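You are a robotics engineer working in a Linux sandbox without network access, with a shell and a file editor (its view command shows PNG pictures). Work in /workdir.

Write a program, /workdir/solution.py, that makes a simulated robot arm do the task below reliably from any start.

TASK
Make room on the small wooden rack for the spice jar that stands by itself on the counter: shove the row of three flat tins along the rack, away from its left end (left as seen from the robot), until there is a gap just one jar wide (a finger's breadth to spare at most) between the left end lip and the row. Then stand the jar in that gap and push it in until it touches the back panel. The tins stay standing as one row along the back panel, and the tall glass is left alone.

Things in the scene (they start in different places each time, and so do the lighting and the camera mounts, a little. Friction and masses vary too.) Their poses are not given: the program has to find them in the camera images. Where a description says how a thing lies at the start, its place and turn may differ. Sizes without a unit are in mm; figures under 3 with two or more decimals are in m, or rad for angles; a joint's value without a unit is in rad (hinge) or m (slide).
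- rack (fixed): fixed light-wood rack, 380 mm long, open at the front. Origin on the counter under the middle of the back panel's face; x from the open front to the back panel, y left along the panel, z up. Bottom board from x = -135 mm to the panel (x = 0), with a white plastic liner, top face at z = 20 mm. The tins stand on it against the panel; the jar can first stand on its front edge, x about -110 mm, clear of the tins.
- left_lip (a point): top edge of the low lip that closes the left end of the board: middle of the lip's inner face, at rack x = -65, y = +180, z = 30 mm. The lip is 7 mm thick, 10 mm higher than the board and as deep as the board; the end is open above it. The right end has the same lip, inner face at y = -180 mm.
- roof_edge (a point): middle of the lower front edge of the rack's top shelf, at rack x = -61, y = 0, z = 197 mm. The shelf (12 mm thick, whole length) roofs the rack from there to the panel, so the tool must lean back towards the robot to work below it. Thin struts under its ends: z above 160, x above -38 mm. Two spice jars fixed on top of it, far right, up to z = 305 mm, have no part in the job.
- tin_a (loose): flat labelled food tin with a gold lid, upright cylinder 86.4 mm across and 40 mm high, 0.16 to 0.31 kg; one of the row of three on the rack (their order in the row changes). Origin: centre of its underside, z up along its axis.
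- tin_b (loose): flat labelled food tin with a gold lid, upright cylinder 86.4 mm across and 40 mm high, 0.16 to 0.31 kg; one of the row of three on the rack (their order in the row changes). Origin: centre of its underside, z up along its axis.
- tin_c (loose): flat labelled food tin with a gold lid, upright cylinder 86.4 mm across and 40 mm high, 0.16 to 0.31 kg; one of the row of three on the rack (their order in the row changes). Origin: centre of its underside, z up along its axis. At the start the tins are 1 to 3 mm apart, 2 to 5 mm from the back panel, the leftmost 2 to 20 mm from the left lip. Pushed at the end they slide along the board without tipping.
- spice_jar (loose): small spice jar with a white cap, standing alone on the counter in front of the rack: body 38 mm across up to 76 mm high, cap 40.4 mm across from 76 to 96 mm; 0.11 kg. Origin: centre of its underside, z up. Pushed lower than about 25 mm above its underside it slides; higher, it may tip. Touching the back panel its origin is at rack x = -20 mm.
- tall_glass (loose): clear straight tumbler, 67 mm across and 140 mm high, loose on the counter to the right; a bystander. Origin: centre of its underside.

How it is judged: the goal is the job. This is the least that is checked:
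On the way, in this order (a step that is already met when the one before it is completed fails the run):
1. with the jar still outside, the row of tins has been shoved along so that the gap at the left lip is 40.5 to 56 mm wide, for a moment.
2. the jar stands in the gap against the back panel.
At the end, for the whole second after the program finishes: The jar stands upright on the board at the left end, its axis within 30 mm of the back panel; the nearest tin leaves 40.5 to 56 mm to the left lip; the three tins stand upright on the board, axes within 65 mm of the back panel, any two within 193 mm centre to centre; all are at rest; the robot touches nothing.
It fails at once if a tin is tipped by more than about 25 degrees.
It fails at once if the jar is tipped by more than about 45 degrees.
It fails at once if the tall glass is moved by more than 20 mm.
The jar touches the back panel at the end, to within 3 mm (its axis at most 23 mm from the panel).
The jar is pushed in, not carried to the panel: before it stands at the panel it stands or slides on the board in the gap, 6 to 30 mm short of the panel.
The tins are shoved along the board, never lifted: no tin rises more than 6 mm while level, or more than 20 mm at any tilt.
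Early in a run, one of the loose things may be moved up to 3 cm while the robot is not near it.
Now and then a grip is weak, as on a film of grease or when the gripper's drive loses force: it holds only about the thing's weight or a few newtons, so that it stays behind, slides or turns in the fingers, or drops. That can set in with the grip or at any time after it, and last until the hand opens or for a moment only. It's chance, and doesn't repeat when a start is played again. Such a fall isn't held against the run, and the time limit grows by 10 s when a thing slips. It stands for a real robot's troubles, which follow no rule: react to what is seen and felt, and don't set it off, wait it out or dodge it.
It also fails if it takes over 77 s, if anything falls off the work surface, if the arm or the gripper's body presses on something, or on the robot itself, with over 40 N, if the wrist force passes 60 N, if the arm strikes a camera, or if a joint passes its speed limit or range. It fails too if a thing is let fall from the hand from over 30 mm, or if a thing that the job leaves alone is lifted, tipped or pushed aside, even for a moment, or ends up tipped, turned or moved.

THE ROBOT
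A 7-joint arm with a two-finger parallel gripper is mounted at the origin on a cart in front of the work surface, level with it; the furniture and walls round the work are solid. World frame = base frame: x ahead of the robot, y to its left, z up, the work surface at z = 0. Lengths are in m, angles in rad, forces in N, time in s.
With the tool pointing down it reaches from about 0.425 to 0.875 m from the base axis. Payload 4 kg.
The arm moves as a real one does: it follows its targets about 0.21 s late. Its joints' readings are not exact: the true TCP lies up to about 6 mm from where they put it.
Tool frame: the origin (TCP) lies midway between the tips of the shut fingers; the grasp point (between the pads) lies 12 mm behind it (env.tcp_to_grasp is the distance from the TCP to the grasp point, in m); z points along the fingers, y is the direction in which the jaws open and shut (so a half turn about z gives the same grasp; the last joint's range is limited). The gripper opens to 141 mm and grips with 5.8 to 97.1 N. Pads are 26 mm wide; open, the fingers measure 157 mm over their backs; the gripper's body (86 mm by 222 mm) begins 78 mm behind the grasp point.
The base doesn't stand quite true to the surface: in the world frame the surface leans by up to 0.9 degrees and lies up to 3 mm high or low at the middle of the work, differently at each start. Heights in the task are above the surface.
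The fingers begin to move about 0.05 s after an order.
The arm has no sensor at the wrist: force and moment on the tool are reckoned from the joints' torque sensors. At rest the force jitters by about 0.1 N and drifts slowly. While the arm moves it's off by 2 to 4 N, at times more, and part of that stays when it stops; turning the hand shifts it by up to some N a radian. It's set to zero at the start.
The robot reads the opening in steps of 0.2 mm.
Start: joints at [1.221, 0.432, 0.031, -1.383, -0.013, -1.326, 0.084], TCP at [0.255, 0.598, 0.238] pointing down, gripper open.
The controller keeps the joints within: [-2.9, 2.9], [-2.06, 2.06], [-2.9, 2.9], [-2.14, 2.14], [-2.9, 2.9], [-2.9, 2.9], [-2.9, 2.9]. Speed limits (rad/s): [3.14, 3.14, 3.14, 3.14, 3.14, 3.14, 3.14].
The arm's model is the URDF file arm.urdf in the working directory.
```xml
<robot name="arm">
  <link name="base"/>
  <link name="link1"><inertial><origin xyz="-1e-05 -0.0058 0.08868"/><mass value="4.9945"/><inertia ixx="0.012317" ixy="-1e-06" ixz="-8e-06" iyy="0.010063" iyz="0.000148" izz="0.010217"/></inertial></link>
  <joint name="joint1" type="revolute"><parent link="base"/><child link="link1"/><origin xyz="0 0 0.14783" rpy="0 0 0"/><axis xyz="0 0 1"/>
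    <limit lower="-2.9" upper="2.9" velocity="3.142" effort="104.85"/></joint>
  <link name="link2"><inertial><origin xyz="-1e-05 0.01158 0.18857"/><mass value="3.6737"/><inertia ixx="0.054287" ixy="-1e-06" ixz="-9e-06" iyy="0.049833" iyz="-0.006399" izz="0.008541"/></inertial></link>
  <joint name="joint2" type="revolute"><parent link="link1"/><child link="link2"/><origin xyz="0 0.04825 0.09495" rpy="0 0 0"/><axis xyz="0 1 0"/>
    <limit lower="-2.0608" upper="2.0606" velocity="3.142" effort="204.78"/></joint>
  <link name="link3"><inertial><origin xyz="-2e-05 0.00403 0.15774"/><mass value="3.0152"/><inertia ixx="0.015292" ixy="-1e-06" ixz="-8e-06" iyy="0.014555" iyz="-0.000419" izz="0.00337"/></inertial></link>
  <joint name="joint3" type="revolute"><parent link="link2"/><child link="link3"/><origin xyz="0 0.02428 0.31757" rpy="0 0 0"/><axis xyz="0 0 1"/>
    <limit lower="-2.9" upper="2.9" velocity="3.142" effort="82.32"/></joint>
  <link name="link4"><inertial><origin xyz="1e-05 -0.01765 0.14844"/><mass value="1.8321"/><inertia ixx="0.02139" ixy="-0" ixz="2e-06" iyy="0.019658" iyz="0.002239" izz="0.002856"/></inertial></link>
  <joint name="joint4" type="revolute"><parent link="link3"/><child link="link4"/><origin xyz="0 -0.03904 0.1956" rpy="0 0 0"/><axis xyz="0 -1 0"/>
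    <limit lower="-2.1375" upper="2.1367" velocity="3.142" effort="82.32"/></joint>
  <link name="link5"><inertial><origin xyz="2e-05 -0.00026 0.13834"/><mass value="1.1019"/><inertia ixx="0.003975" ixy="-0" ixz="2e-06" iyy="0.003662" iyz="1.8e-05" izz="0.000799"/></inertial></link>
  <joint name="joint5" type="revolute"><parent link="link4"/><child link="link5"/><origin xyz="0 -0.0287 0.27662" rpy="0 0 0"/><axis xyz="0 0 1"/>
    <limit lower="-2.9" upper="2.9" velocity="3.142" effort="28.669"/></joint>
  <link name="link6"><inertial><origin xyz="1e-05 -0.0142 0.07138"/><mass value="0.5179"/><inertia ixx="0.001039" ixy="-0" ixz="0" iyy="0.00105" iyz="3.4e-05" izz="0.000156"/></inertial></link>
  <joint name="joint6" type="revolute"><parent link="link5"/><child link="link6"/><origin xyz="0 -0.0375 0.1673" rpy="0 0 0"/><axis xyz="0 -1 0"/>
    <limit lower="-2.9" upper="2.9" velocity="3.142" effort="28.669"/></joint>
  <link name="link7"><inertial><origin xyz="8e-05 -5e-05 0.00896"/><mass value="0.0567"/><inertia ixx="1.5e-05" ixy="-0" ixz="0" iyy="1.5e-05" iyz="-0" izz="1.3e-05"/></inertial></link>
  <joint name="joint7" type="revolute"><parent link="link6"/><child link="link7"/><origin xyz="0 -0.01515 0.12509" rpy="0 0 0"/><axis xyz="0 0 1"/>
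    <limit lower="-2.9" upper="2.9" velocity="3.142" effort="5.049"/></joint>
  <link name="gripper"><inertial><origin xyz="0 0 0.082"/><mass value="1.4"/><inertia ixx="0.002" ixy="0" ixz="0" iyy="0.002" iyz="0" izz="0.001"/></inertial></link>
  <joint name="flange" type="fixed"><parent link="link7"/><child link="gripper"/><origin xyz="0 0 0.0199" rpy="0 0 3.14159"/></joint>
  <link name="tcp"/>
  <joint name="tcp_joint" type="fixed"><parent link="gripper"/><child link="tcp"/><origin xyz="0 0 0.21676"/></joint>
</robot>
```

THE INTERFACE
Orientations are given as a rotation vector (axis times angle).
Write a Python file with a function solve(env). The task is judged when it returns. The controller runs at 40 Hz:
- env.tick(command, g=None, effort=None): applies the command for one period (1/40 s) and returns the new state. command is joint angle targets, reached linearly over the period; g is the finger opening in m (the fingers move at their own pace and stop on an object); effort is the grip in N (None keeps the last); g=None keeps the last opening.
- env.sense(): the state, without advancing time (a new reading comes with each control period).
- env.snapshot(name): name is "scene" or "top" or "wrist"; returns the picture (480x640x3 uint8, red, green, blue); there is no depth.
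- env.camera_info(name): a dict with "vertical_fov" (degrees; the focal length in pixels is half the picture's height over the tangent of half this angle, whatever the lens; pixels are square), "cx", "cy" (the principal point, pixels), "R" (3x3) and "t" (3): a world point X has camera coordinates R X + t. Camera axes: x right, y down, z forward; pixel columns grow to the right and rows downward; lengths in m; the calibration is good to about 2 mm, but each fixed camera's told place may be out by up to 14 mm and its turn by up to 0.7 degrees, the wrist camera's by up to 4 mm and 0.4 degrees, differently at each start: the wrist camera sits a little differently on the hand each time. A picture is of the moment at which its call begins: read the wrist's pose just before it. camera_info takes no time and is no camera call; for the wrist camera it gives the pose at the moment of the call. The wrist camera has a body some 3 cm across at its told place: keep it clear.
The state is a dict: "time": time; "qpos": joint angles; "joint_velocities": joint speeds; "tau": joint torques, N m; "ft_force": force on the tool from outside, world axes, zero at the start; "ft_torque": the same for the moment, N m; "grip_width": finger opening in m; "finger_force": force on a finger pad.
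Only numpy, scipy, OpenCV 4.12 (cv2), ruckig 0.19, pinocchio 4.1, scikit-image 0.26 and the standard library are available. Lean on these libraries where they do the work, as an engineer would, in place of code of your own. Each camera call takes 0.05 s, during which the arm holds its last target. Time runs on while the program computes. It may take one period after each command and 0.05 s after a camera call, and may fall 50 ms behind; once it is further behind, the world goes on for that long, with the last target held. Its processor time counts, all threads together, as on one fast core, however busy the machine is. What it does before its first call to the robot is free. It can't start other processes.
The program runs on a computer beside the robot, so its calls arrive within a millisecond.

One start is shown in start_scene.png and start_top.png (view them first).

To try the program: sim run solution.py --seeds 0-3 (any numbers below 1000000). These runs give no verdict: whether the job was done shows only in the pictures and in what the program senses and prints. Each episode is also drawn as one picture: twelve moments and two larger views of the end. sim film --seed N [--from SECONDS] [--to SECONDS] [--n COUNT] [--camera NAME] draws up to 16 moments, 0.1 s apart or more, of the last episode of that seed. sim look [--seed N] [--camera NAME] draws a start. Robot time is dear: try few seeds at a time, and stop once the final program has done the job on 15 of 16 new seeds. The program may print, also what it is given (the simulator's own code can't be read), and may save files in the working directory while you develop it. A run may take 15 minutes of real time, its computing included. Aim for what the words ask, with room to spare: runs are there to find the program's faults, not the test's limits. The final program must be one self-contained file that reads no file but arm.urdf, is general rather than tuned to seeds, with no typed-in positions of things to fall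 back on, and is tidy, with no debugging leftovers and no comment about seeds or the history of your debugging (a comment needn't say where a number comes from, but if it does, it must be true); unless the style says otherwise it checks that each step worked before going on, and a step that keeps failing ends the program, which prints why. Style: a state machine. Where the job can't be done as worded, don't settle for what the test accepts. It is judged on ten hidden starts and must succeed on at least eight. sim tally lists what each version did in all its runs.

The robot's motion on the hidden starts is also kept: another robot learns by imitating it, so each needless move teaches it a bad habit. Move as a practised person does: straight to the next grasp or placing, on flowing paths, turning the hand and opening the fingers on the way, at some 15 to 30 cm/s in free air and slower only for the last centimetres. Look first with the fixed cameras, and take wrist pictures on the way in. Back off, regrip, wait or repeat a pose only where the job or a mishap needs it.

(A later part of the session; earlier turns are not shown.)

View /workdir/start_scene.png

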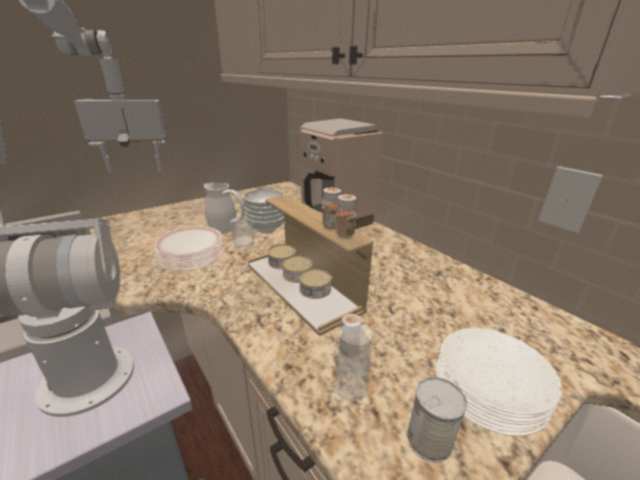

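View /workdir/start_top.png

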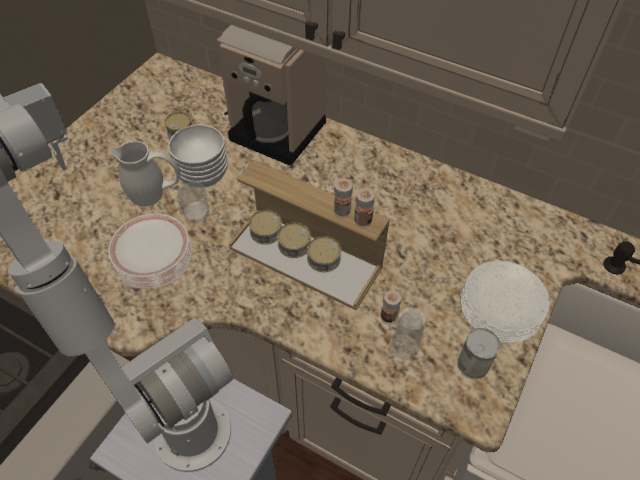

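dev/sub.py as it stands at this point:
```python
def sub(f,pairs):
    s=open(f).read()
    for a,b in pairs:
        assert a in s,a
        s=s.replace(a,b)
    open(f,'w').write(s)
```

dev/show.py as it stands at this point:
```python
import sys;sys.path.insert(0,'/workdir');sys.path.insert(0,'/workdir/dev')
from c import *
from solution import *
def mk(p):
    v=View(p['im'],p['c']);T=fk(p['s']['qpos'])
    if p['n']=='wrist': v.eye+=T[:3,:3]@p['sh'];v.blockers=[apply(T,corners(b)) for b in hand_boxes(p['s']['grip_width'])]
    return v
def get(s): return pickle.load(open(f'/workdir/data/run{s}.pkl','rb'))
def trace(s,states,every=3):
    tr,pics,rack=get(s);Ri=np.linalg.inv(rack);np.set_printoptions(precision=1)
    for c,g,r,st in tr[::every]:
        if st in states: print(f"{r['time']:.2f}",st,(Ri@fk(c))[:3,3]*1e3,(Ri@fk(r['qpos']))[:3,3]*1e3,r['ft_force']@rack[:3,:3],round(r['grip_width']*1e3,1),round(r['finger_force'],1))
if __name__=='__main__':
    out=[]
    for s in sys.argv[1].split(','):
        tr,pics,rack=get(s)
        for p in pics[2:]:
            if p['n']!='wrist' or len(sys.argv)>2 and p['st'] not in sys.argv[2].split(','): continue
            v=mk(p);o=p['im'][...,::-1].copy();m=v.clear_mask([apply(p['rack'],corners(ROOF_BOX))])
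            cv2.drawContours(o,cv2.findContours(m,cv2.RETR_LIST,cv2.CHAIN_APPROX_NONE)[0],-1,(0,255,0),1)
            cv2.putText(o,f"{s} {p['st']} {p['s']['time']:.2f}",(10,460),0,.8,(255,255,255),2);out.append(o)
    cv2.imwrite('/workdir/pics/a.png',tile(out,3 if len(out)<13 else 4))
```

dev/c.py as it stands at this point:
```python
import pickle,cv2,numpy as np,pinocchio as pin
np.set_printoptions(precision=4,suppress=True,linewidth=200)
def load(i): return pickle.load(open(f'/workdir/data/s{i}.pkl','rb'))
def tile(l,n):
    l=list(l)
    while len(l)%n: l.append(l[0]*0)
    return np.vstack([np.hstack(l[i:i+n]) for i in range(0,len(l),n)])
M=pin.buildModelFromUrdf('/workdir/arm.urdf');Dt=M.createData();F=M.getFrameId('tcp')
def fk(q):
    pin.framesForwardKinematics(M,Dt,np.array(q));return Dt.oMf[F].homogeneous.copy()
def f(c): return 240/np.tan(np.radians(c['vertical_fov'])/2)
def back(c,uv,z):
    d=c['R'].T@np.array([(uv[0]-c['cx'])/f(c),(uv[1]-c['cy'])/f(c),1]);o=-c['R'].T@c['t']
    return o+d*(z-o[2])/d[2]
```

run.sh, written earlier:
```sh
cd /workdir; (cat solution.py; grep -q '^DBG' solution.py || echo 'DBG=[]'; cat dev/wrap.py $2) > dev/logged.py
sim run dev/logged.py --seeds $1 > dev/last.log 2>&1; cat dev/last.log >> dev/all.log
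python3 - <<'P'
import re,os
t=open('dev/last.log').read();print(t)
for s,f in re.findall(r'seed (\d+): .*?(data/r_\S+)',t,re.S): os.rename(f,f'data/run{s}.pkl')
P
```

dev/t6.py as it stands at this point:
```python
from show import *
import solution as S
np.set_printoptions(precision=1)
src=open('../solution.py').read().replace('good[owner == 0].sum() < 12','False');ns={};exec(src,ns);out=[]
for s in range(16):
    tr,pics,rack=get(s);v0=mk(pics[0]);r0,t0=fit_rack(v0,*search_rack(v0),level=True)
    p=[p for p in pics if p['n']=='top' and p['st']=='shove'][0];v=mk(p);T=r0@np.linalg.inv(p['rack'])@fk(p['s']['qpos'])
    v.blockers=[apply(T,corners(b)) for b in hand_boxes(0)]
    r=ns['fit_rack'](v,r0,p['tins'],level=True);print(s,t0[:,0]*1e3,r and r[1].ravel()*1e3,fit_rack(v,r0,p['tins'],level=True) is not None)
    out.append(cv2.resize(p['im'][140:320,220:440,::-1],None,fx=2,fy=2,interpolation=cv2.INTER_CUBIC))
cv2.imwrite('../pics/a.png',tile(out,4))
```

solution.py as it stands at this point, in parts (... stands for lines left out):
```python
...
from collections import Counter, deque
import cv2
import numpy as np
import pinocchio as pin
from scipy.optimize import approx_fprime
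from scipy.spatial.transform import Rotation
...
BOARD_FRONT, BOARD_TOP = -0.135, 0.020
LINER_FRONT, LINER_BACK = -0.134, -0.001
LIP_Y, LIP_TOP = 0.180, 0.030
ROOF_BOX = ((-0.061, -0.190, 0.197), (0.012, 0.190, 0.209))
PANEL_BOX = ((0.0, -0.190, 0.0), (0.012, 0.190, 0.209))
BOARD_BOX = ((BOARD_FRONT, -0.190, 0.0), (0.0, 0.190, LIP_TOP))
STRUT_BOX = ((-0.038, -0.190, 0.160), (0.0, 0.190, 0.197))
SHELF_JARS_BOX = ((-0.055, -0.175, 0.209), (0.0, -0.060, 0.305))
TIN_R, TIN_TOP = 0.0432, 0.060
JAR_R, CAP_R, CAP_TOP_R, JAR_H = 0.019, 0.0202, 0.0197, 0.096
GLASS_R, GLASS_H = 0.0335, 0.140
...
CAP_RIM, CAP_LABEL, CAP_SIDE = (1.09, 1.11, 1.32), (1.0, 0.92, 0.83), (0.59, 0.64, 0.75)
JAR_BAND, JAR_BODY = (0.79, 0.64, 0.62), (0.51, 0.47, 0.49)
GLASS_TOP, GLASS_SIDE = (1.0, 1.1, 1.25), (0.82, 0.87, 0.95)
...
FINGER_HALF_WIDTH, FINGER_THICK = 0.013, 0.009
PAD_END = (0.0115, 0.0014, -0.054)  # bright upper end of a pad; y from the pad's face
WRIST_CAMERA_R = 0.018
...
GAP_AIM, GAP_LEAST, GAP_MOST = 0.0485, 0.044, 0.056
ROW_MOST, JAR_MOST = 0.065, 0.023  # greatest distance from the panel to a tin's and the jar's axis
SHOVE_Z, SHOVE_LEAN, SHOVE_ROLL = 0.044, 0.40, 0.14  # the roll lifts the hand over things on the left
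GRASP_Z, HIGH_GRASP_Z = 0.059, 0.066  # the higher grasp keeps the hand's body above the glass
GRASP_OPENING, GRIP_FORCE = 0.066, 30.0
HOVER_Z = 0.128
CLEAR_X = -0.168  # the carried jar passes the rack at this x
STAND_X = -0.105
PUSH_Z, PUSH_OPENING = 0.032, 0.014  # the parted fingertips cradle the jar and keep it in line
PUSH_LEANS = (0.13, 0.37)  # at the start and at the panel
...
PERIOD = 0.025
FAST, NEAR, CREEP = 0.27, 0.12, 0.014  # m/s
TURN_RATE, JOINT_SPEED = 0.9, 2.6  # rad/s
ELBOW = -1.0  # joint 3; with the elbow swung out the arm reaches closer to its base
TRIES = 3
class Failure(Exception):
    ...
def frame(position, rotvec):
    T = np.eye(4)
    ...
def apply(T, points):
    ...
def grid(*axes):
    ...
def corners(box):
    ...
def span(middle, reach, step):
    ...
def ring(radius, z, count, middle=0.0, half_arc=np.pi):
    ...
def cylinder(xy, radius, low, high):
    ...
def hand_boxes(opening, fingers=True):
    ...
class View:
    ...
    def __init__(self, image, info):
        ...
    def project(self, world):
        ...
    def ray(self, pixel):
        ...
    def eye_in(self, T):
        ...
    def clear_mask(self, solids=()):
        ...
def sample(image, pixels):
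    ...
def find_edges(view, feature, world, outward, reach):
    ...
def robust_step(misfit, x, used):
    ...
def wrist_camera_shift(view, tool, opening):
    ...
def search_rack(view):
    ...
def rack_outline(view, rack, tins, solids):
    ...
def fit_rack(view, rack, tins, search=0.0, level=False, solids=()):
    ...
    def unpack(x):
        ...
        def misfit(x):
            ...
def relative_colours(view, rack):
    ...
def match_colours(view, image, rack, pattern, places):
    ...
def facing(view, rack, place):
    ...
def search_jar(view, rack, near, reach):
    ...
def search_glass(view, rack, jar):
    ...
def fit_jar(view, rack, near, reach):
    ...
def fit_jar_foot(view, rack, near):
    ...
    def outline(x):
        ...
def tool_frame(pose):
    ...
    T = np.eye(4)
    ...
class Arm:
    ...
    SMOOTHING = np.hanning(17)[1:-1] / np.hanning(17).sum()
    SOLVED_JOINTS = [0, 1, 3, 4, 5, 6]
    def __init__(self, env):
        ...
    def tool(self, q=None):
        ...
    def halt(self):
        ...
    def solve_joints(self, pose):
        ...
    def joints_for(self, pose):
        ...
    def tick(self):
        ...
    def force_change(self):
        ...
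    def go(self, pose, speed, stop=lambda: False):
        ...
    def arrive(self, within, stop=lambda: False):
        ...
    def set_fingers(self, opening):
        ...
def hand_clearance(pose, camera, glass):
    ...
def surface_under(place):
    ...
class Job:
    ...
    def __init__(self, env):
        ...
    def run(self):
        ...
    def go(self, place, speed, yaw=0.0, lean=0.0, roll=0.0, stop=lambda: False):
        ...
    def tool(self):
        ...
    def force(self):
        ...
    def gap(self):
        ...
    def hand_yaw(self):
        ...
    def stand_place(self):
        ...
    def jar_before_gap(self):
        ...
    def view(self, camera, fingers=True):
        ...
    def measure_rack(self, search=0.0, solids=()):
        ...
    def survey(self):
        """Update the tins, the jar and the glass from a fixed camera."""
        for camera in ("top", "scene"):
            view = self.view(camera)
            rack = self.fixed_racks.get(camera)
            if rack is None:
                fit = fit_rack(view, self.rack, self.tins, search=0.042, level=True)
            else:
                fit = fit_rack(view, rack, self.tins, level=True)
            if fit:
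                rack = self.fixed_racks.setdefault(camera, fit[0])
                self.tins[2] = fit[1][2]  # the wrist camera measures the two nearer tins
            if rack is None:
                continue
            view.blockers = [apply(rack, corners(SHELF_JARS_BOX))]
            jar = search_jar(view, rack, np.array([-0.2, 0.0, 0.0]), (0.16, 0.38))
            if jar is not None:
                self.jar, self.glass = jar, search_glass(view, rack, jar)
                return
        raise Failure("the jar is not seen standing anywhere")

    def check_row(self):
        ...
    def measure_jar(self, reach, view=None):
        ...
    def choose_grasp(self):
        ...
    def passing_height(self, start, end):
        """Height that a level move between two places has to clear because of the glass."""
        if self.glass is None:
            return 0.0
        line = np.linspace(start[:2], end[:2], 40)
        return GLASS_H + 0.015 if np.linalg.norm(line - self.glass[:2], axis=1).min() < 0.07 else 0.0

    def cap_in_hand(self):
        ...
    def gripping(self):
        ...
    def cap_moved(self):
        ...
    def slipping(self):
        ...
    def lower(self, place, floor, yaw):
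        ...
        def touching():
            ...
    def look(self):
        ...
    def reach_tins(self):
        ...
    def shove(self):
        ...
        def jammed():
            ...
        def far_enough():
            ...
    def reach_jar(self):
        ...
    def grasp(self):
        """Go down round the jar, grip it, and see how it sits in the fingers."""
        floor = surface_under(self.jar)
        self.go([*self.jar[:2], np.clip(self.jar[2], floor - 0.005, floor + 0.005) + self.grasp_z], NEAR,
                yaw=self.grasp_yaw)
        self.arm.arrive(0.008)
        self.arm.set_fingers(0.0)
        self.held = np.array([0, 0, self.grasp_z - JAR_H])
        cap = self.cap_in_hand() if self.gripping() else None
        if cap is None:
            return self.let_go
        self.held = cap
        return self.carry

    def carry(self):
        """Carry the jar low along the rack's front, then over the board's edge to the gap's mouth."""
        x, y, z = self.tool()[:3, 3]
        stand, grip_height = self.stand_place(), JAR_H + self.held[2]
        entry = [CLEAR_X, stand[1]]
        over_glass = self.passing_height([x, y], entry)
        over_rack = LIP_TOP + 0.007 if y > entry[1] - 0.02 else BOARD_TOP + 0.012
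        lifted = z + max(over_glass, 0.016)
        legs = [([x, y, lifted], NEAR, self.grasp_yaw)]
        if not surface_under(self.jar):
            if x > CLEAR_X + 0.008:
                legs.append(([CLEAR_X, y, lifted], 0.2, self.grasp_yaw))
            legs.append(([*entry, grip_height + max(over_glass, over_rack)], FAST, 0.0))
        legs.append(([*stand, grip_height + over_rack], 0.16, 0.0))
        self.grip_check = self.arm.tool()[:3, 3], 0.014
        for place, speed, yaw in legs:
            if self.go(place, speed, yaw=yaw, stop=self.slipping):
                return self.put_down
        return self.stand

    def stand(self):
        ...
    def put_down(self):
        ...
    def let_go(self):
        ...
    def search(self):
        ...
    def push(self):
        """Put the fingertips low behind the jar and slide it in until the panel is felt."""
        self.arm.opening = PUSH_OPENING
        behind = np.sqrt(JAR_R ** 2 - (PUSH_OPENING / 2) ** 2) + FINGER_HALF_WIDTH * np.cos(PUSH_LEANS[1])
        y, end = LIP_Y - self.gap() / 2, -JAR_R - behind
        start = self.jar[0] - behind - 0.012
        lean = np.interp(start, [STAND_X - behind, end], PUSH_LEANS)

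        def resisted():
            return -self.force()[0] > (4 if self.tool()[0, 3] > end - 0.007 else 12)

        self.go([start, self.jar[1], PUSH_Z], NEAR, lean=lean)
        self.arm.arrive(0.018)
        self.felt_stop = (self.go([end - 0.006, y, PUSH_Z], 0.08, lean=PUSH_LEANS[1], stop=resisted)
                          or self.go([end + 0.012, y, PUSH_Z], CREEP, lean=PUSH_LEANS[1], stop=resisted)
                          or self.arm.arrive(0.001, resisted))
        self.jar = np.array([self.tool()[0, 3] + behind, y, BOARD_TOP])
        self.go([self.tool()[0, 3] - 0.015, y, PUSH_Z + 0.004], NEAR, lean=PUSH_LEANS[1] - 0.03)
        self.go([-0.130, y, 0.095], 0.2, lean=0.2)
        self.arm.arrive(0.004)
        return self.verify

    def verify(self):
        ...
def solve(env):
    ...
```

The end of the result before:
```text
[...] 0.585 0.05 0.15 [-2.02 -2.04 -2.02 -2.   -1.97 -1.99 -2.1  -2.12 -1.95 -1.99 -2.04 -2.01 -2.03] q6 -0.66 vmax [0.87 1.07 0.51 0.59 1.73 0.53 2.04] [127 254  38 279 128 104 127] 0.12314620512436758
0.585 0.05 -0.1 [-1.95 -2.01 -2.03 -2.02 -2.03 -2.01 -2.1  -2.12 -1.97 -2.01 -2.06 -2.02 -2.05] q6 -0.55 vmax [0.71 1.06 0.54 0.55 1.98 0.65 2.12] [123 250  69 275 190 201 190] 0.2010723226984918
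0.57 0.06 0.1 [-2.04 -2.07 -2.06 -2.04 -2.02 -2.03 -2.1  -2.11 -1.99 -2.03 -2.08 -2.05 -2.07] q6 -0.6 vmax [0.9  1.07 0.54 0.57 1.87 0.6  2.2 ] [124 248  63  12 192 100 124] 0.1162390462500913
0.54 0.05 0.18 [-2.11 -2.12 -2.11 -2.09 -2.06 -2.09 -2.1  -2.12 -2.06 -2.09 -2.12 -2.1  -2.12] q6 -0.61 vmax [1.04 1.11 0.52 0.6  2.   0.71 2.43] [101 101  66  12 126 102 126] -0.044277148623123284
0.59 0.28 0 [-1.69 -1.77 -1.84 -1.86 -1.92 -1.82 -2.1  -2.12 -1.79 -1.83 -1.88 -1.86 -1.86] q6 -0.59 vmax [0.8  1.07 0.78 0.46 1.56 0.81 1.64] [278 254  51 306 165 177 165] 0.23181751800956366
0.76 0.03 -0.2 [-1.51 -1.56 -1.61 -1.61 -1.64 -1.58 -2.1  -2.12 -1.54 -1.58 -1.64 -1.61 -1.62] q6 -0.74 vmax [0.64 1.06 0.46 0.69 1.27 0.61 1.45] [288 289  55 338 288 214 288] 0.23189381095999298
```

```bash
cd /workdir; python3 - <<'E'
import sys;sys.path.insert(0,'dev')
from sub import sub
t=open('solution.py').read()
def part(a,b): return t[t.index(a):t.index(b)]
sub('solution.py',[
(part("        floor = surface_under(self.jar)\n","        self.arm.set_fingers(0.0)"),'''        floor = surface_under(self.jar)
        z = np.clip(self.jar[2], floor - 0.005, floor + 0.005) + self.grasp_z

        def blocked():
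            return self.force()[2] > 10

        if (self.go([*self.jar[:2], z], NEAR, yaw=self.grasp_yaw, stop=blocked)
                or self.arm.arrive(0.008, blocked)):
            return self.search
'''),
(part("        over_rack = LIP_TOP","        self.grip_check = self.arm.tool()"),'''        beside_rack = x > CLEAR_X + 0.008 and not surface_under(self.jar)
        over_rack = LIP_TOP + 0.007 if beside_rack or y > entry[1] - 0.02 else BOARD_TOP + 0.012
        lifted = z + max(over_glass, over_rack if beside_rack else 0.016)
        legs = [([x, y, lifted], NEAR, self.grasp_yaw)]
        if beside_rack:
            legs.append(([CLEAR_X, y, lifted], 0.2, self.grasp_yaw))
        if not surface_under(self.jar):
            legs.append(([*entry, grip_height + max(over_glass, over_rack)], FAST, 0.0))
        legs.append(([*stand, grip_height + over_rack], 0.16, 0.0))
'''),
(part("        self.felt_stop = (self.go","        self.go([self.tool()[0, 3] - 0.015"),'''        stopped = (self.go([end - 0.006, y, PUSH_Z], 0.08, lean=PUSH_LEANS[1], stop=resisted)
                   or self.go([end + 0.012, y, PUSH_Z], CREEP, lean=PUSH_LEANS[1], stop=resisted)
                   or self.arm.arrive(0.001, resisted))
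        self.jar = np.array([self.tool()[0, 3] + behind, y, BOARD_TOP])
        self.felt_panel = stopped and self.jar[0] > -JAR_MOST
'''),("felt_stop","felt_panel"),
('"""Update the tins, the jar and the glass','"""Update the last tin, the jar and the glass'),
])
E
bash dev/run.sh 16-19; cd dev; python3 - <<'E'
from show import *
o=np.full((900,1700,3),255,'u1');col=[(200,0,0),(0,140,0),(0,0,200),(0,0,0)]
for k,s in enumerate((16,17,18)):
    tr,_,_=get(s);t=np.array([r['time'] for _,_,r,_ in tr]);P=np.array([fk(r['qpos'])[:3,3] for _,_,r,_ in tr])
    v=np.linalg.norm(P[2:]-P[:-2],axis=1)/(t[2:]-t[:-2]);y0=290+300*k
    cv2.polylines(o,[np.c_[t[1:-1]*100,y0-v*800].astype('i4')],False,col[k],2)
    for l in(0,.1,.2,.3):cv2.line(o,(0,int(y0-l*800)),(1700,int(y0-l*800)),(190,190,190))
    for i in range(len(tr)):
        if i==0 or tr[i][3]!=tr[i-1][3]:cv2.putText(o,tr[i][3],(int(t[i]*100),y0-255),0,.55,(0,0,0));cv2.line(o,(int(t[i]*100),y0),(int(t[i]*100),y0-250),(150,150,150))
cv2.imwrite('../pics/a.png',o)
# shelf jars: overlay the assumed box
tr,pics,_=get(16);v=mk(pics[0]);r,_=fit_rack(v,*search_rack(v),level=True)
im=cv2.resize(pics[0]['im'][...,::-1],None,fx=3,fy=3,interpolation=cv2.INTER_CUBIC);C=v.project(apply(r,corners(SHELF_JARS_BOX)))*3+1
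for i in range(8):
    for b in(1,2,4):cv2.line(im,tuple(C[i].astype(int)),tuple(C[i^b].astype(int)),(0,0,255))
c=C.mean(0).astype(int);cv2.imwrite('../pics/b.png',im[c[1]-200:c[1]+200,c[0]-250:c[0]+250])
E
```

View /workdir/pics/a.png

View /workdir/pics/b.png

```text
seed 16: ran (17.9 s)
  peaks (forces smoothed over 0.04 s; joint_speed as a share of its limit): {'wrist_N': 10.04, 'joint_speed': 0.38}
  printed:
    2.6 reach_tins gap 19.4 [-46.5 117.4 -46.3  28.9 -48.5 -58.6] rack [548.5 218.8   0.7] 
    5.6 shove gap 47.5 [-45.8  89.3 -44.4  -0.4 -48.9 -83.3] rack [548.5 218.8   0.7] 
    7.6 reach_jar jar [-189.8 -257.3    0.4] held None glass [-155.  -331.5    0. ] 0.066 -0.6981317007977318 
    8.7 grasp jar [-189.8 -257.3    0.4] held [ -0.4  -0.2 -29.8] 
    11.0 carry jar [-189.8 -257.3    0.4] held [ -0.4  -0.2 -29.8] 
    12.6 stand jar [-104.2  153.4   20.1] held [ -0.4  -0.2 -29.8] 
    16.6 push jar [-18.5 156.2  20. ] held [ -0.4  -0.2 -29.8] 
    Done: gap 48.6 mm, jar's axis 19.7 mm from the panel
    16.6 verify jar [-19.7 153.2  20. ] held [ -0.4  -0.2 -29.8] 
    data/r_220374877_2550.pkl
seed 17: ran (18.47 s, 0.12 s of it while the program computed)
  peaks (forces smoothed over 0.04 s; joint_speed as a share of its limit): {'wrist_N': 9.1, 'joint_speed': 0.38}
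  printed:
    3.1 reach_tins gap 13.2 [-47.2 123.6 -48.2  35.3 -48.7 -54.5] rack [588.5 105.3   2.3] 
    6.4 shove gap 49.1 [-45.1  87.7 -45.9   2.3 -48.8 -84. ] rack [588.5 105.3   2.3] 
    8.5 reach_jar jar [-262.1 -172.6   -6.7] held None glass [-207. -217.    0.] 0.066 -0.3490658503988659 
    9.5 grasp jar [-262.1 -172.6   -6.7] held [  0.1  -0.  -28.3] 
    11.5 carry jar [-262.1 -172.6   -6.7] held [  0.1  -0.  -28.3] 
    13.2 stand jar [-105.1  154.9   19.5] held [  0.1  -0.  -28.3] 
    17.1 push jar [-19.  155.5  20. ] held [  0.1  -0.  -28.3] 
    Done: gap 49.2 mm, jar's axis 19.5 mm from the panel
    17.1 verify jar [-19.5 156.1  20. ] held [  0.1  -0.  -28.3] 
    data/r_220373416_2552.pkl
seed 18: ran (16.19 s, 0.09 s of it while the program computed)
  peaks (forces smoothed over 0.04 s; joint_speed as a share of its limit): {'wrist_N': 8.15, 'joint_speed': 0.33}
  printed:
    2.9 reach_tins gap 9.9 [-47.  126.9 -48.9  37.4 -47.3 -51.3] rack [603.  170.    3.1] 
    6.1 shove gap 49.5 [-44.   87.3 -44.8   1.7 -47.7 -84.1] rack [603.  170.    3.1] 
    7.1 reach_jar jar [-214.6   28.    -5.8] held None glass None 0.059 0.0 
    8.2 grasp jar [-214.6   28.    -5.8] held [  0.5  -0.  -37.4] 
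    9.4 carry jar [-214.6   28.    -5.8] held [  0.5  -0.  -37.4] 
    11.1 stand jar [-105.3  152.5   17.3] held [  0.5  -0.  -37.4] 
    14.8 push jar [-20.2 155.2  20. ] held [  0.5  -0.  -37.4] 
    Done: gap 49.8 mm, jar's axis 20.5 mm from the panel
    14.8 verify jar [-20.5 157.1  20. ] held [  0.5  -0.  -37.4] 
    data/r_220364608_2554.pkl
seed 19: ran (17.18 s, 0.11 s of it while the program computed)
  peaks (forces smoothed over 0.04 s; joint_speed as a share of its limit): {'wrist_N': 10.05, 'joint_speed': 0.36}
  printed:
    3.0 reach_tins gap 7.1 [-47.8 129.7 -48.3  43.3 -48.1 -47.6] rack [599.2 130.7   1.8] 
    6.3 shove gap 47.6 [-42.8  89.2 -42.6   1.4 -48.8 -83.8] rack [599.2 130.7   1.8] 
    7.7 reach_jar jar [-194.   -87.7   -7.7] held None glass [-169.5 -258.5    0. ] 0.059 0.0 
    8.8 grasp jar [-194.   -87.7   -7.7] held [  0.    0.1 -36.3] 
    10.4 carry jar [-194.   -87.7   -7.7] held [  0.    0.1 -36.3] 
    12.1 stand jar [-107.   153.4   19.5] held [  0.    0.1 -36.3] 
    15.8 push jar [-20.8 156.2  20. ] held [  0.    0.1 -36.3] 
    Done: gap 49.8 mm, jar's axis 20.1 mm from the panel
    15.8 verify jar [-20.1 157.1  20. ] held [  0.    0.1 -36.3] 
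    data/r_220376517_2556.pkl
seed 16 drawn, picture: /workdir/pics/film_46_16.png
seed 17 drawn, picture: /workdir/pics/film_46_17.png
seed 18 drawn, picture: /workdir/pics/film_46_18.png
seed 19 drawn, picture: /workdir/pics/film_46_19.png
4 run
```

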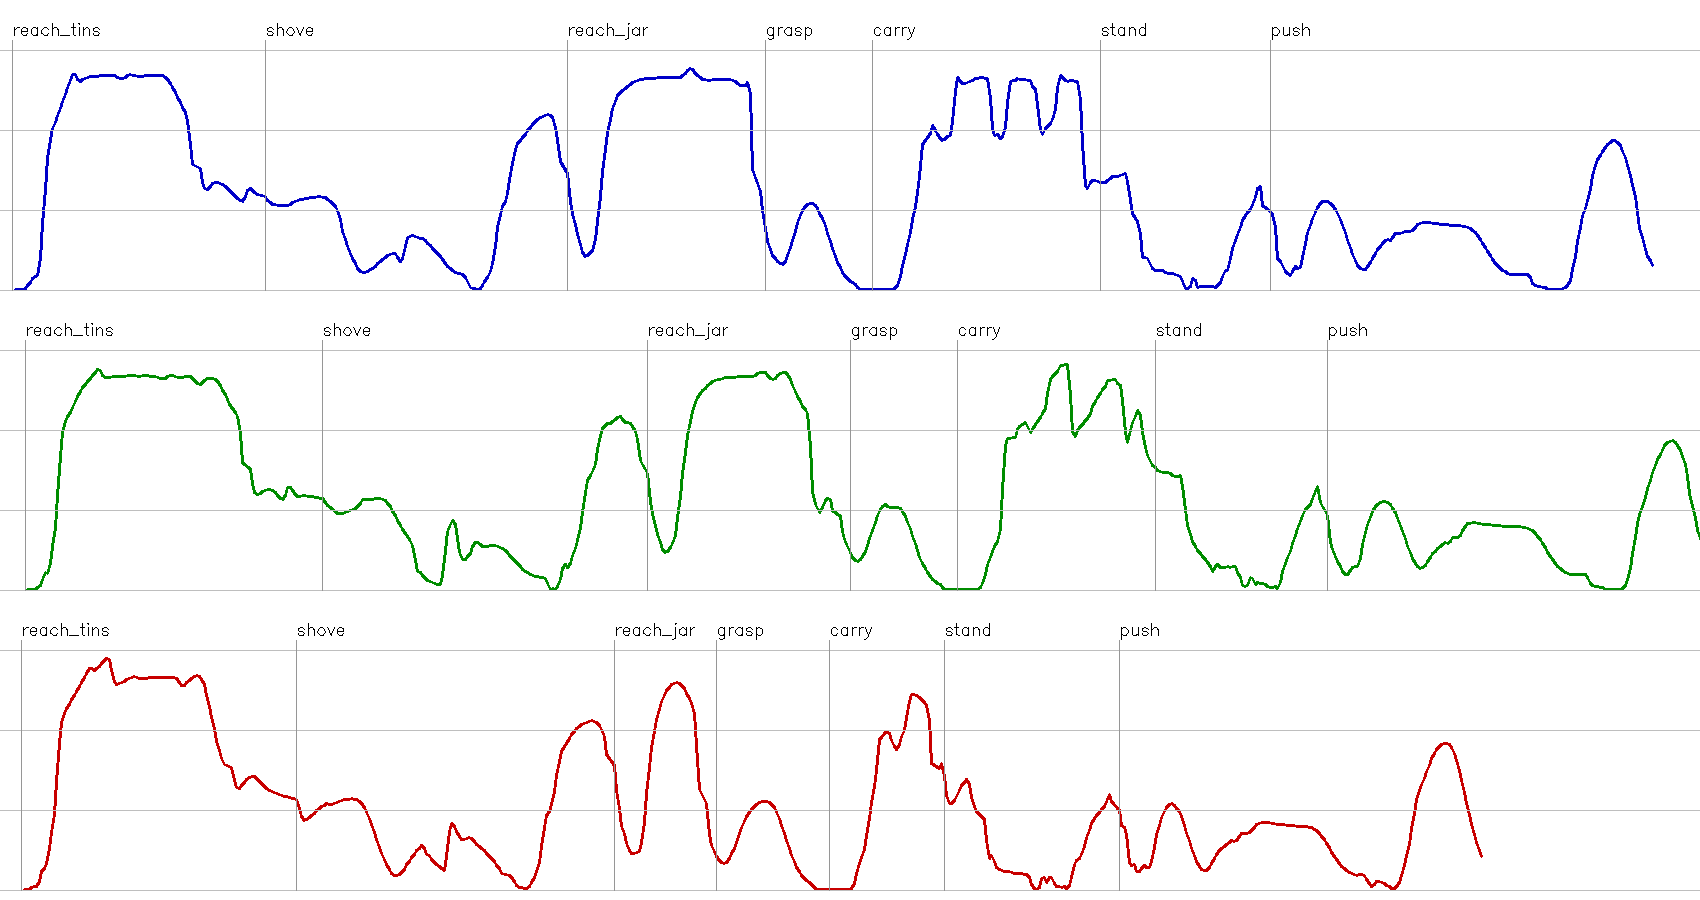

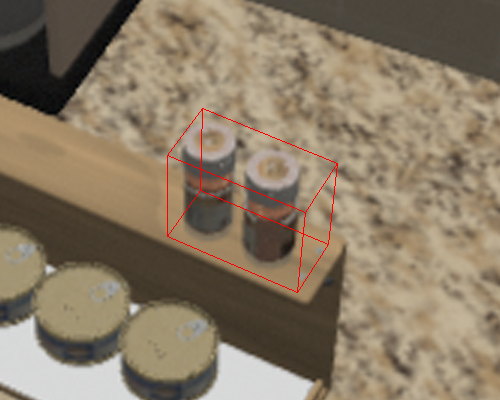

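```bash
cd /workdir; python3 - <<'E'
import sys;sys.path.insert(0,'dev')
from sub import sub
sub('solution.py',[('''        line = np.linspace(start[:2], end[:2], 40)
        return GLASS_H + 0.015 if np.linalg.norm(line - self.glass[:2], axis=1).min() < 0.07 else 0.0
''','''        apart = np.linalg.norm(np.linspace(start[:2], end[:2], 40) - self.glass[:2], axis=1)
        in_the_way = apart.min() < min(0.07, apart[0] - 0.002, apart[-1] - 0.002)
        return GLASS_H + 0.015 if in_the_way else 0.0
''')])
E
python3 -c "import solution"; grep -n "DBG\|felt_stop\|seed" solution.py; sim tally; sim film --seed 17 --from 7.8 --to 10.8 --n 12 --camera scene
```

```text
version 1, dev/grab.py: 1 runs, on seeds 0; peak wrist force 0 N, highest fall 0 mm, largest shift of a thing to be left alone 0 mm
version 2, dev/grab.py: 16 runs, on seeds 0-15; peak wrist force 1 N, highest fall 0 mm, largest shift of a thing to be left alone 0 mm
version 3, dev/ex.py: 2 runs, on seeds 0-1; peak wrist force 2 N, highest fall 0 mm, largest shift of a thing to be left alone 0 mm
version 4, dev/ex2.py: 1 runs, on seeds 0; peak wrist force 1 N, highest fall 0 mm, largest shift of a thing to be left alone 0 mm
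version 5, dev/logged.py: 2 runs, on seeds 0-1; peak wrist force 6 N, highest fall 0 mm, largest shift of a thing to be left alone 0 mm
version 6, dev/logged.py: 2 runs, on seeds 0-1; peak wrist force 10 N, highest fall 0 mm, largest shift of a thing to be left alone 0 mm
version 7, dev/logged.py: 6 runs, on seeds 8-13; peak wrist force 11 N, highest fall 0 mm, largest shift of a thing to be left alone 0 mm
version 8, dev/logged.py: 8 runs, on seeds 2-7,14-15; peak wrist force 11 N, highest fall 0 mm, largest shift of a thing to be left alone 0 mm
version 9, dev/logged.py: 4 runs, on seeds 2-5; peak wrist force 12 N, highest fall 8 mm, largest shift of a thing to be left alone 0 mm
version 10, dev/logged.py: 4 runs, on seeds 16-19; peak wrist force 10 N, highest fall 0 mm, largest shift of a thing to be left alone 0 mm
The program as it stands hasn't run.
picture: /workdir/pics/part_1_17.png
```

View /workdir/pics/part_1_17.png

```bash
cd /workdir; sim run solution.py --seeds 100-107
```

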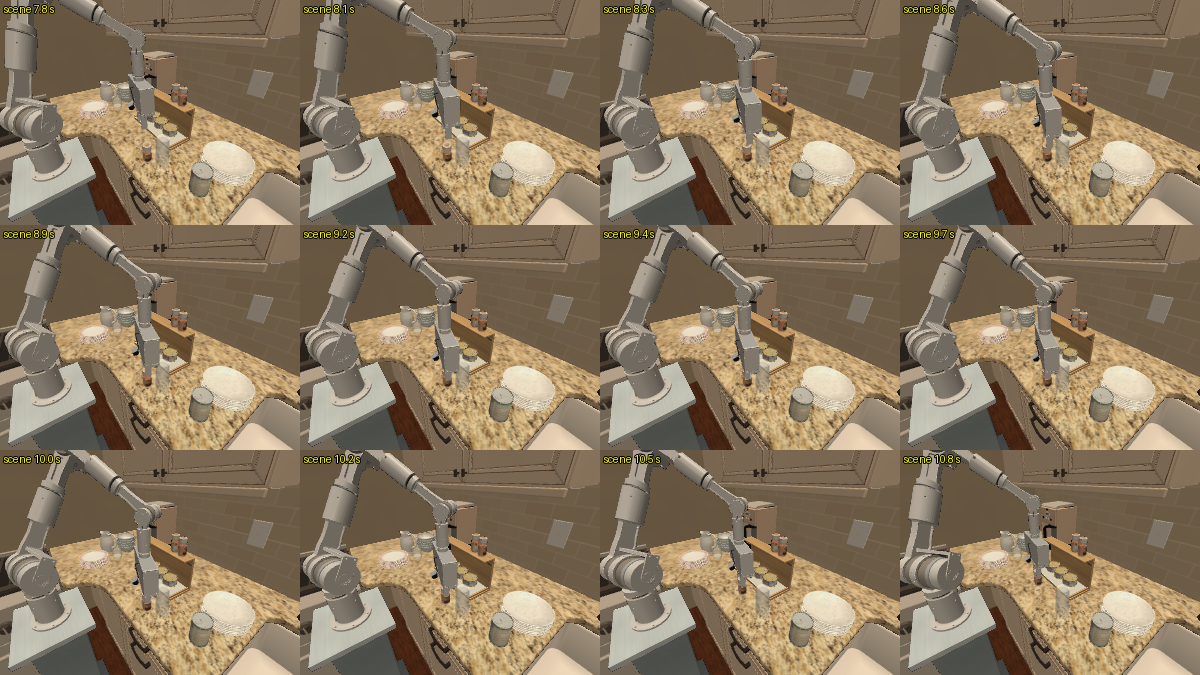

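```text
seed 100: ran (15.67 s, 0.05 s of it while the program computed)
  peaks (forces smoothed over 0.04 s; joint_speed as a share of its limit): {'wrist_N': 9.23, 'joint_speed': 0.34}
  printed:
    Done: gap 49.3 mm, jar's axis 19.6 mm from the panel
seed 101: ran (16.32 s)
  peaks (forces smoothed over 0.04 s; joint_speed as a share of its limit): {'wrist_N': 8.0, 'joint_speed': 0.38}
  printed:
    Done: gap 47.8 mm, jar's axis 21.2 mm from the panel
seed 102: ran (16.17 s)
  peaks (forces smoothed over 0.04 s; joint_speed as a share of its limit): {'wrist_N': 9.63, 'joint_speed': 0.37}
  printed:
    Done: gap 48.8 mm, jar's axis 18.8 mm from the panel
seed 103: ran (16.4 s)
  peaks (forces smoothed over 0.04 s; joint_speed as a share of its limit): {'wrist_N': 10.24, 'joint_speed': 0.44}
  printed:
    Done: gap 49.3 mm, jar's axis 20.1 mm from the panel
seed 104: ran (16.72 s, 0.05 s of it while the program computed)
  peaks (forces smoothed over 0.04 s; joint_speed as a share of its limit): {'wrist_N': 9.33, 'joint_speed': 0.37}
  printed:
    Done: gap 49.5 mm, jar's axis 20.0 mm from the panel
seed 105: ran (16.44 s, 0.07 s of it while the program computed)
  peaks (forces smoothed over 0.04 s; joint_speed as a share of its limit): {'wrist_N': 9.04, 'joint_speed': 0.49}
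  printed:
    Done: gap 48.5 mm, jar's axis 20.1 mm from the panel
seed 106: ran (16.1 s, 0.12 s of it while the program computed)
  peaks (forces smoothed over 0.04 s; joint_speed as a share of its limit): {'wrist_N': 8.51, 'joint_speed': 0.41}
  printed:
    Done: gap 50.0 mm, jar's axis 19.2 mm from the panel
seed 107: ran (17.9 s)
  peaks (forces smoothed over 0.04 s; joint_speed as a share of its limit): {'wrist_N': 10.63, 'joint_speed': 0.42}
  printed:
    Done: gap 48.4 mm, jar's axis 20.5 mm from the panel
seed 100 drawn, picture: /workdir/pics/film_54_100.png
seed 101 drawn, picture: /workdir/pics/film_54_101.png
seed 102 drawn, picture: /workdir/pics/film_54_102.png
seed 103 drawn, picture: /workdir/pics/film_54_103.png
seed 104 drawn, picture: /workdir/pics/film_54_104.png
seed 105 drawn, picture: /workdir/pics/film_54_105.png
seed 106 drawn, picture: /workdir/pics/film_54_106.png
seed 107 drawn, picture: /workdir/pics/film_54_107.png
8 run
```

```bash
cd /workdir; sim run solution.py --seeds 108-115 | grep -v drawn; sim tally | tail -3; python3 - <<'E'
import sys,glob;sys.path.insert(0,'dev')
from c import *
cv2.imwrite('pics/a.png',tile([cv2.resize(cv2.imread(glob.glob(f'pics/film_*_{s}.png')[0])[675:],None,fx=.55,fy=.55,interpolation=cv2.INTER_AREA) for s in range(100,116)],3))
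E
```

View /workdir/pics/a.png

```text
seed 108: ran (16.72 s)
  peaks (forces smoothed over 0.04 s; joint_speed as a share of its limit): {'wrist_N': 9.19, 'joint_speed': 0.37}
  printed:
    Done: gap 48.9 mm, jar's axis 21.2 mm from the panel
seed 109: ran (18.15 s)
  peaks (forces smoothed over 0.04 s; joint_speed as a share of its limit): {'wrist_N': 8.86, 'joint_speed': 0.34}
  printed:
    Done: gap 48.4 mm, jar's axis 21.3 mm from the panel
seed 110: ran (16.67 s)
  peaks (forces smoothed over 0.04 s; joint_speed as a share of its limit): {'wrist_N': 10.88, 'joint_speed': 0.4}
  printed:
    Done: gap 46.8 mm, jar's axis 19.0 mm from the panel
seed 111: ran (6.32 s)
  peaks (forces smoothed over 0.04 s; joint_speed as a share of its limit): {'wrist_N': 5.99, 'joint_speed': 0.22}
  printed:
    Stopped: the jar is not seen standing anywhere
seed 112: ran (16.75 s)
  peaks (forces smoothed over 0.04 s; joint_speed as a share of its limit): {'wrist_N': 8.74, 'joint_speed': 0.38}
  printed:
    Done: gap 48.8 mm, jar's axis 19.8 mm from the panel
seed 113: ran (17.92 s, 0.07 s of it while the program computed)
  peaks (forces smoothed over 0.04 s; joint_speed as a share of its limit): {'wrist_N': 11.02, 'joint_speed': 0.51}
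  printed:
    Done: gap 49.3 mm, jar's axis 19.8 mm from the panel
seed 114: ran (17.1 s)
  peaks (forces smoothed over 0.04 s; joint_speed as a share of its limit): {'wrist_N': 11.98, 'joint_speed': 0.36}
  printed:
    Done: gap 47.3 mm, jar's axis 19.6 mm from the panel
seed 115: ran (16.87 s)
  peaks (forces smoothed over 0.04 s; joint_speed as a share of its limit): {'wrist_N': 11.21, 'joint_speed': 0.35}
  printed:
    Done: gap 48.9 mm, jar's axis 20.2 mm from the panel
8 run
version 9, dev/logged.py: 4 runs, on seeds 2-5; peak wrist force 12 N, highest fall 8 mm, largest shift of a thing to be left alone 0 mm
version 10, dev/logged.py: 4 runs, on seeds 16-19; peak wrist force 10 N, highest fall 0 mm, largest shift of a thing to be left alone 0 mm
version 11, solution.py as it stands: 16 runs, on seeds 100-115; peak wrist force 12 N, highest fall 0 mm, largest shift of a thing to be left alone 0 mm
```

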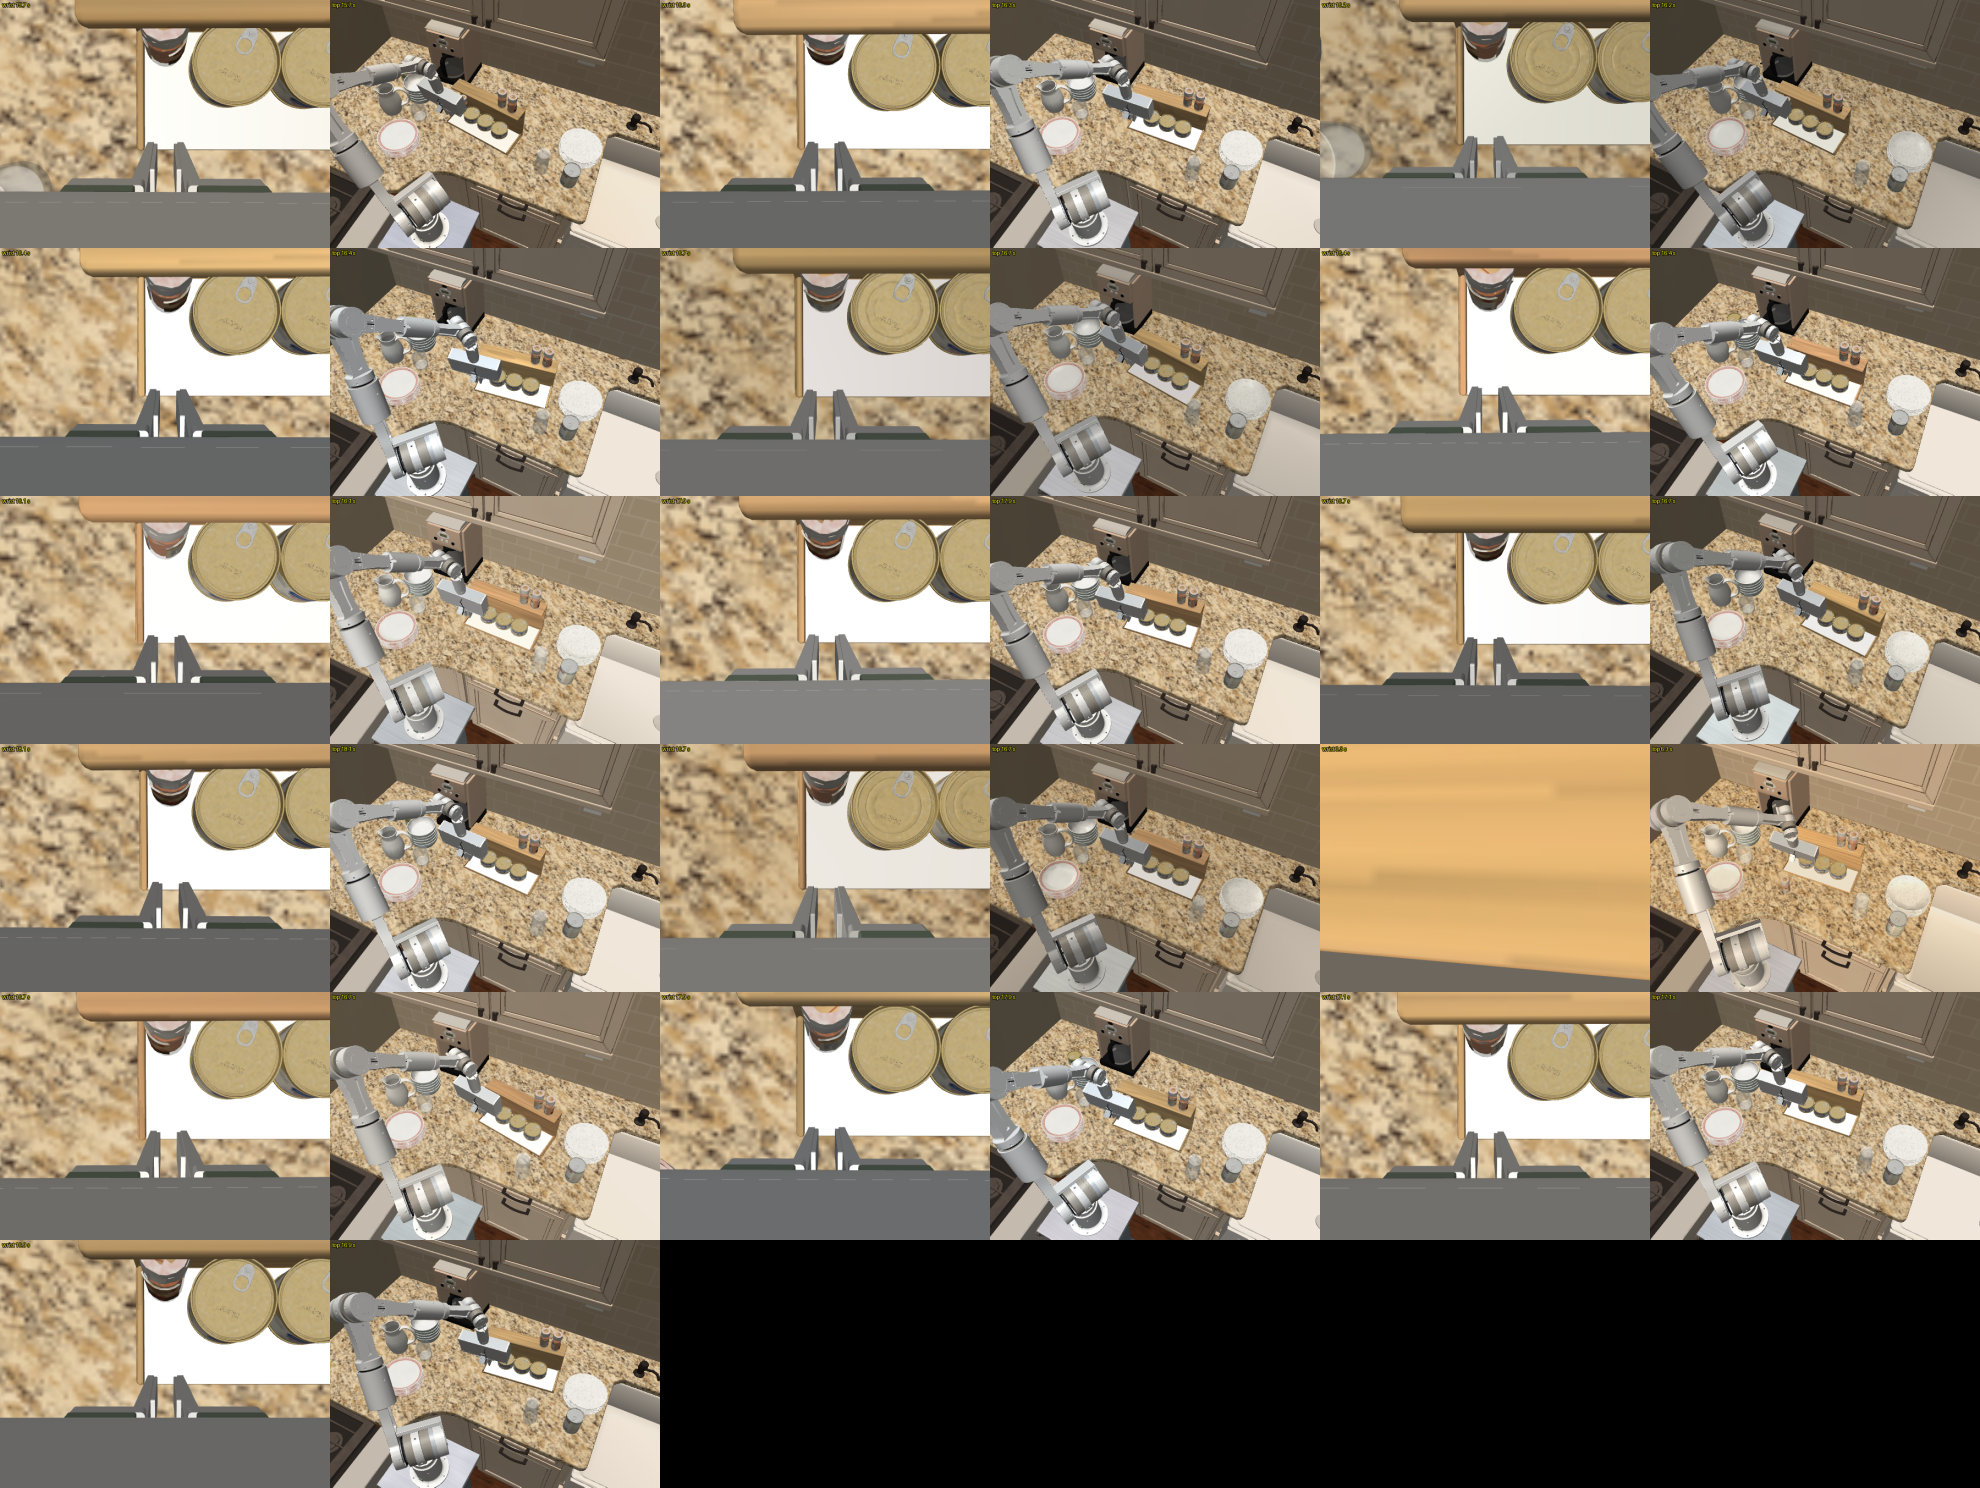

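```bash
cd /workdir; python3 - <<'E'
import sys,glob,subprocess;sys.path.insert(0,'dev');sys.path.insert(0,'.')
from c import *
out=[]
for s in (111,110):
    f=subprocess.run(['sim','look','--seed',str(s),'--camera','top'],capture_output=True,text=True).stdout.split()[-1]
    out.append(cv2.resize(cv2.imread(f)[150:380,220:460],None,fx=3,fy=3,interpolation=cv2.INTER_CUBIC))
e=cv2.imread(glob.glob('pics/film_*_111.png')[0])[675:,600:]
out.append(cv2.resize(e[140:356,206:431],(720,690),interpolation=cv2.INTER_CUBIC))
cv2.imwrite('pics/a.png',np.hstack(out))
E
sim tally | tail -1; grep -n "open(\|^import\|^from\|urdf" solution.py
```

View /workdir/pics/a.png

```text
version 11, solution.py as it stands: 16 runs, on seeds 100-115; peak wrist force 12 N, highest fall 0 mm, largest shift of a thing to be left alone 0 mm
8:from collections import Counter, deque
10:import cv2
11:import numpy as np
12:import pinocchio as pin
13:from scipy.optimize import approx_fprime
14:from scipy.spatial.transform import Rotation
417:        self.model = pin.buildModelFromUrdf("arm.urdf")
```

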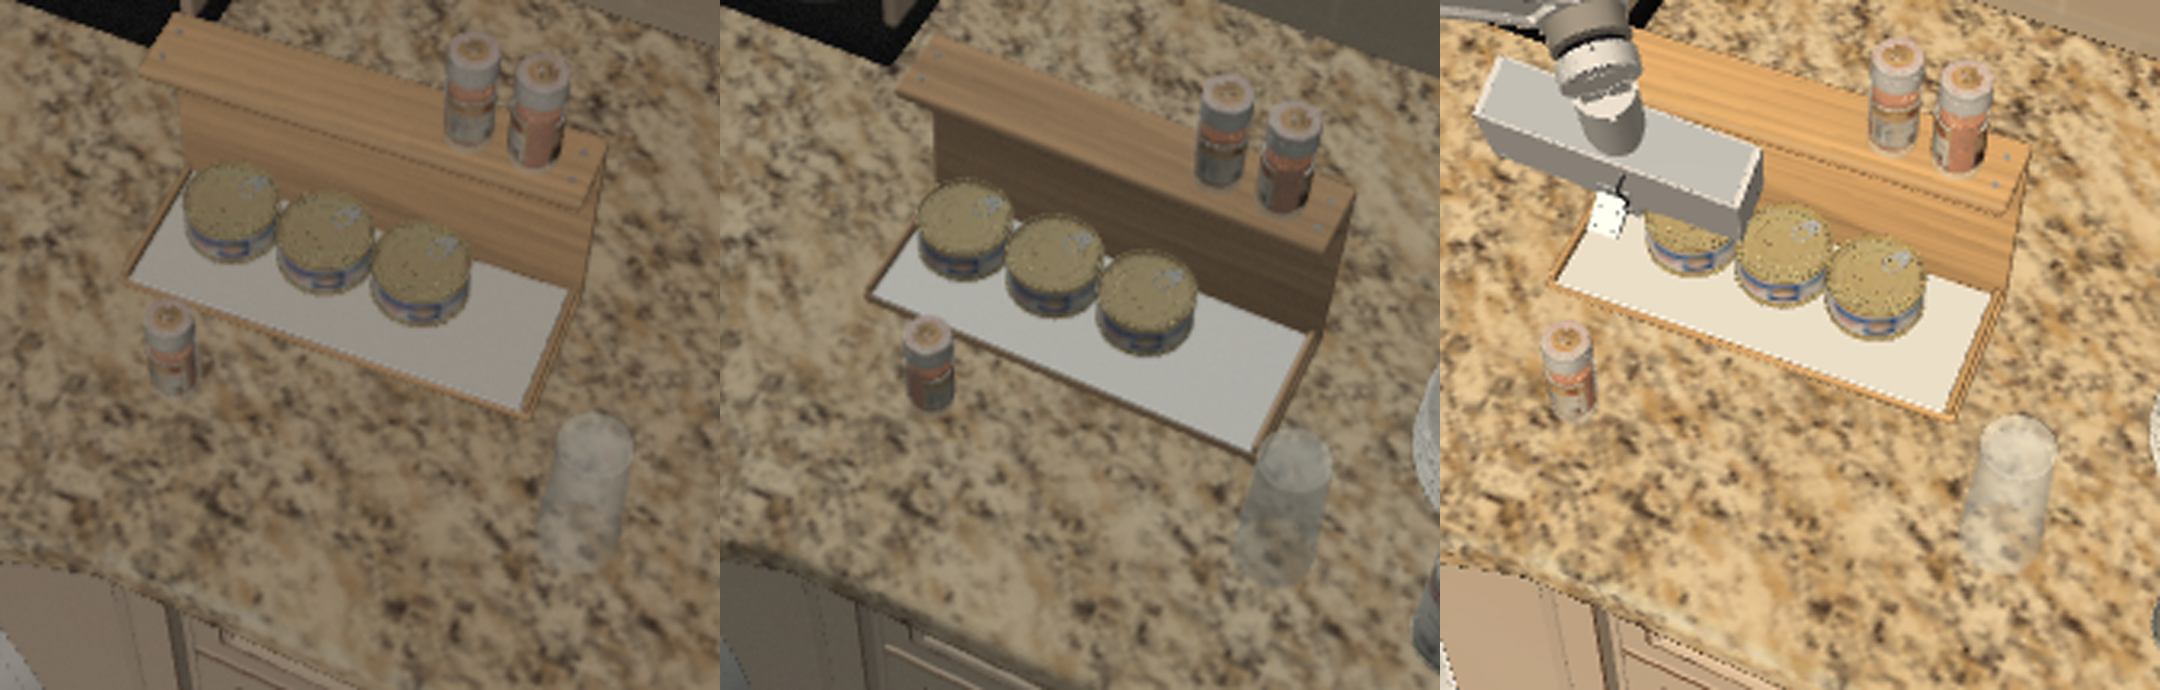

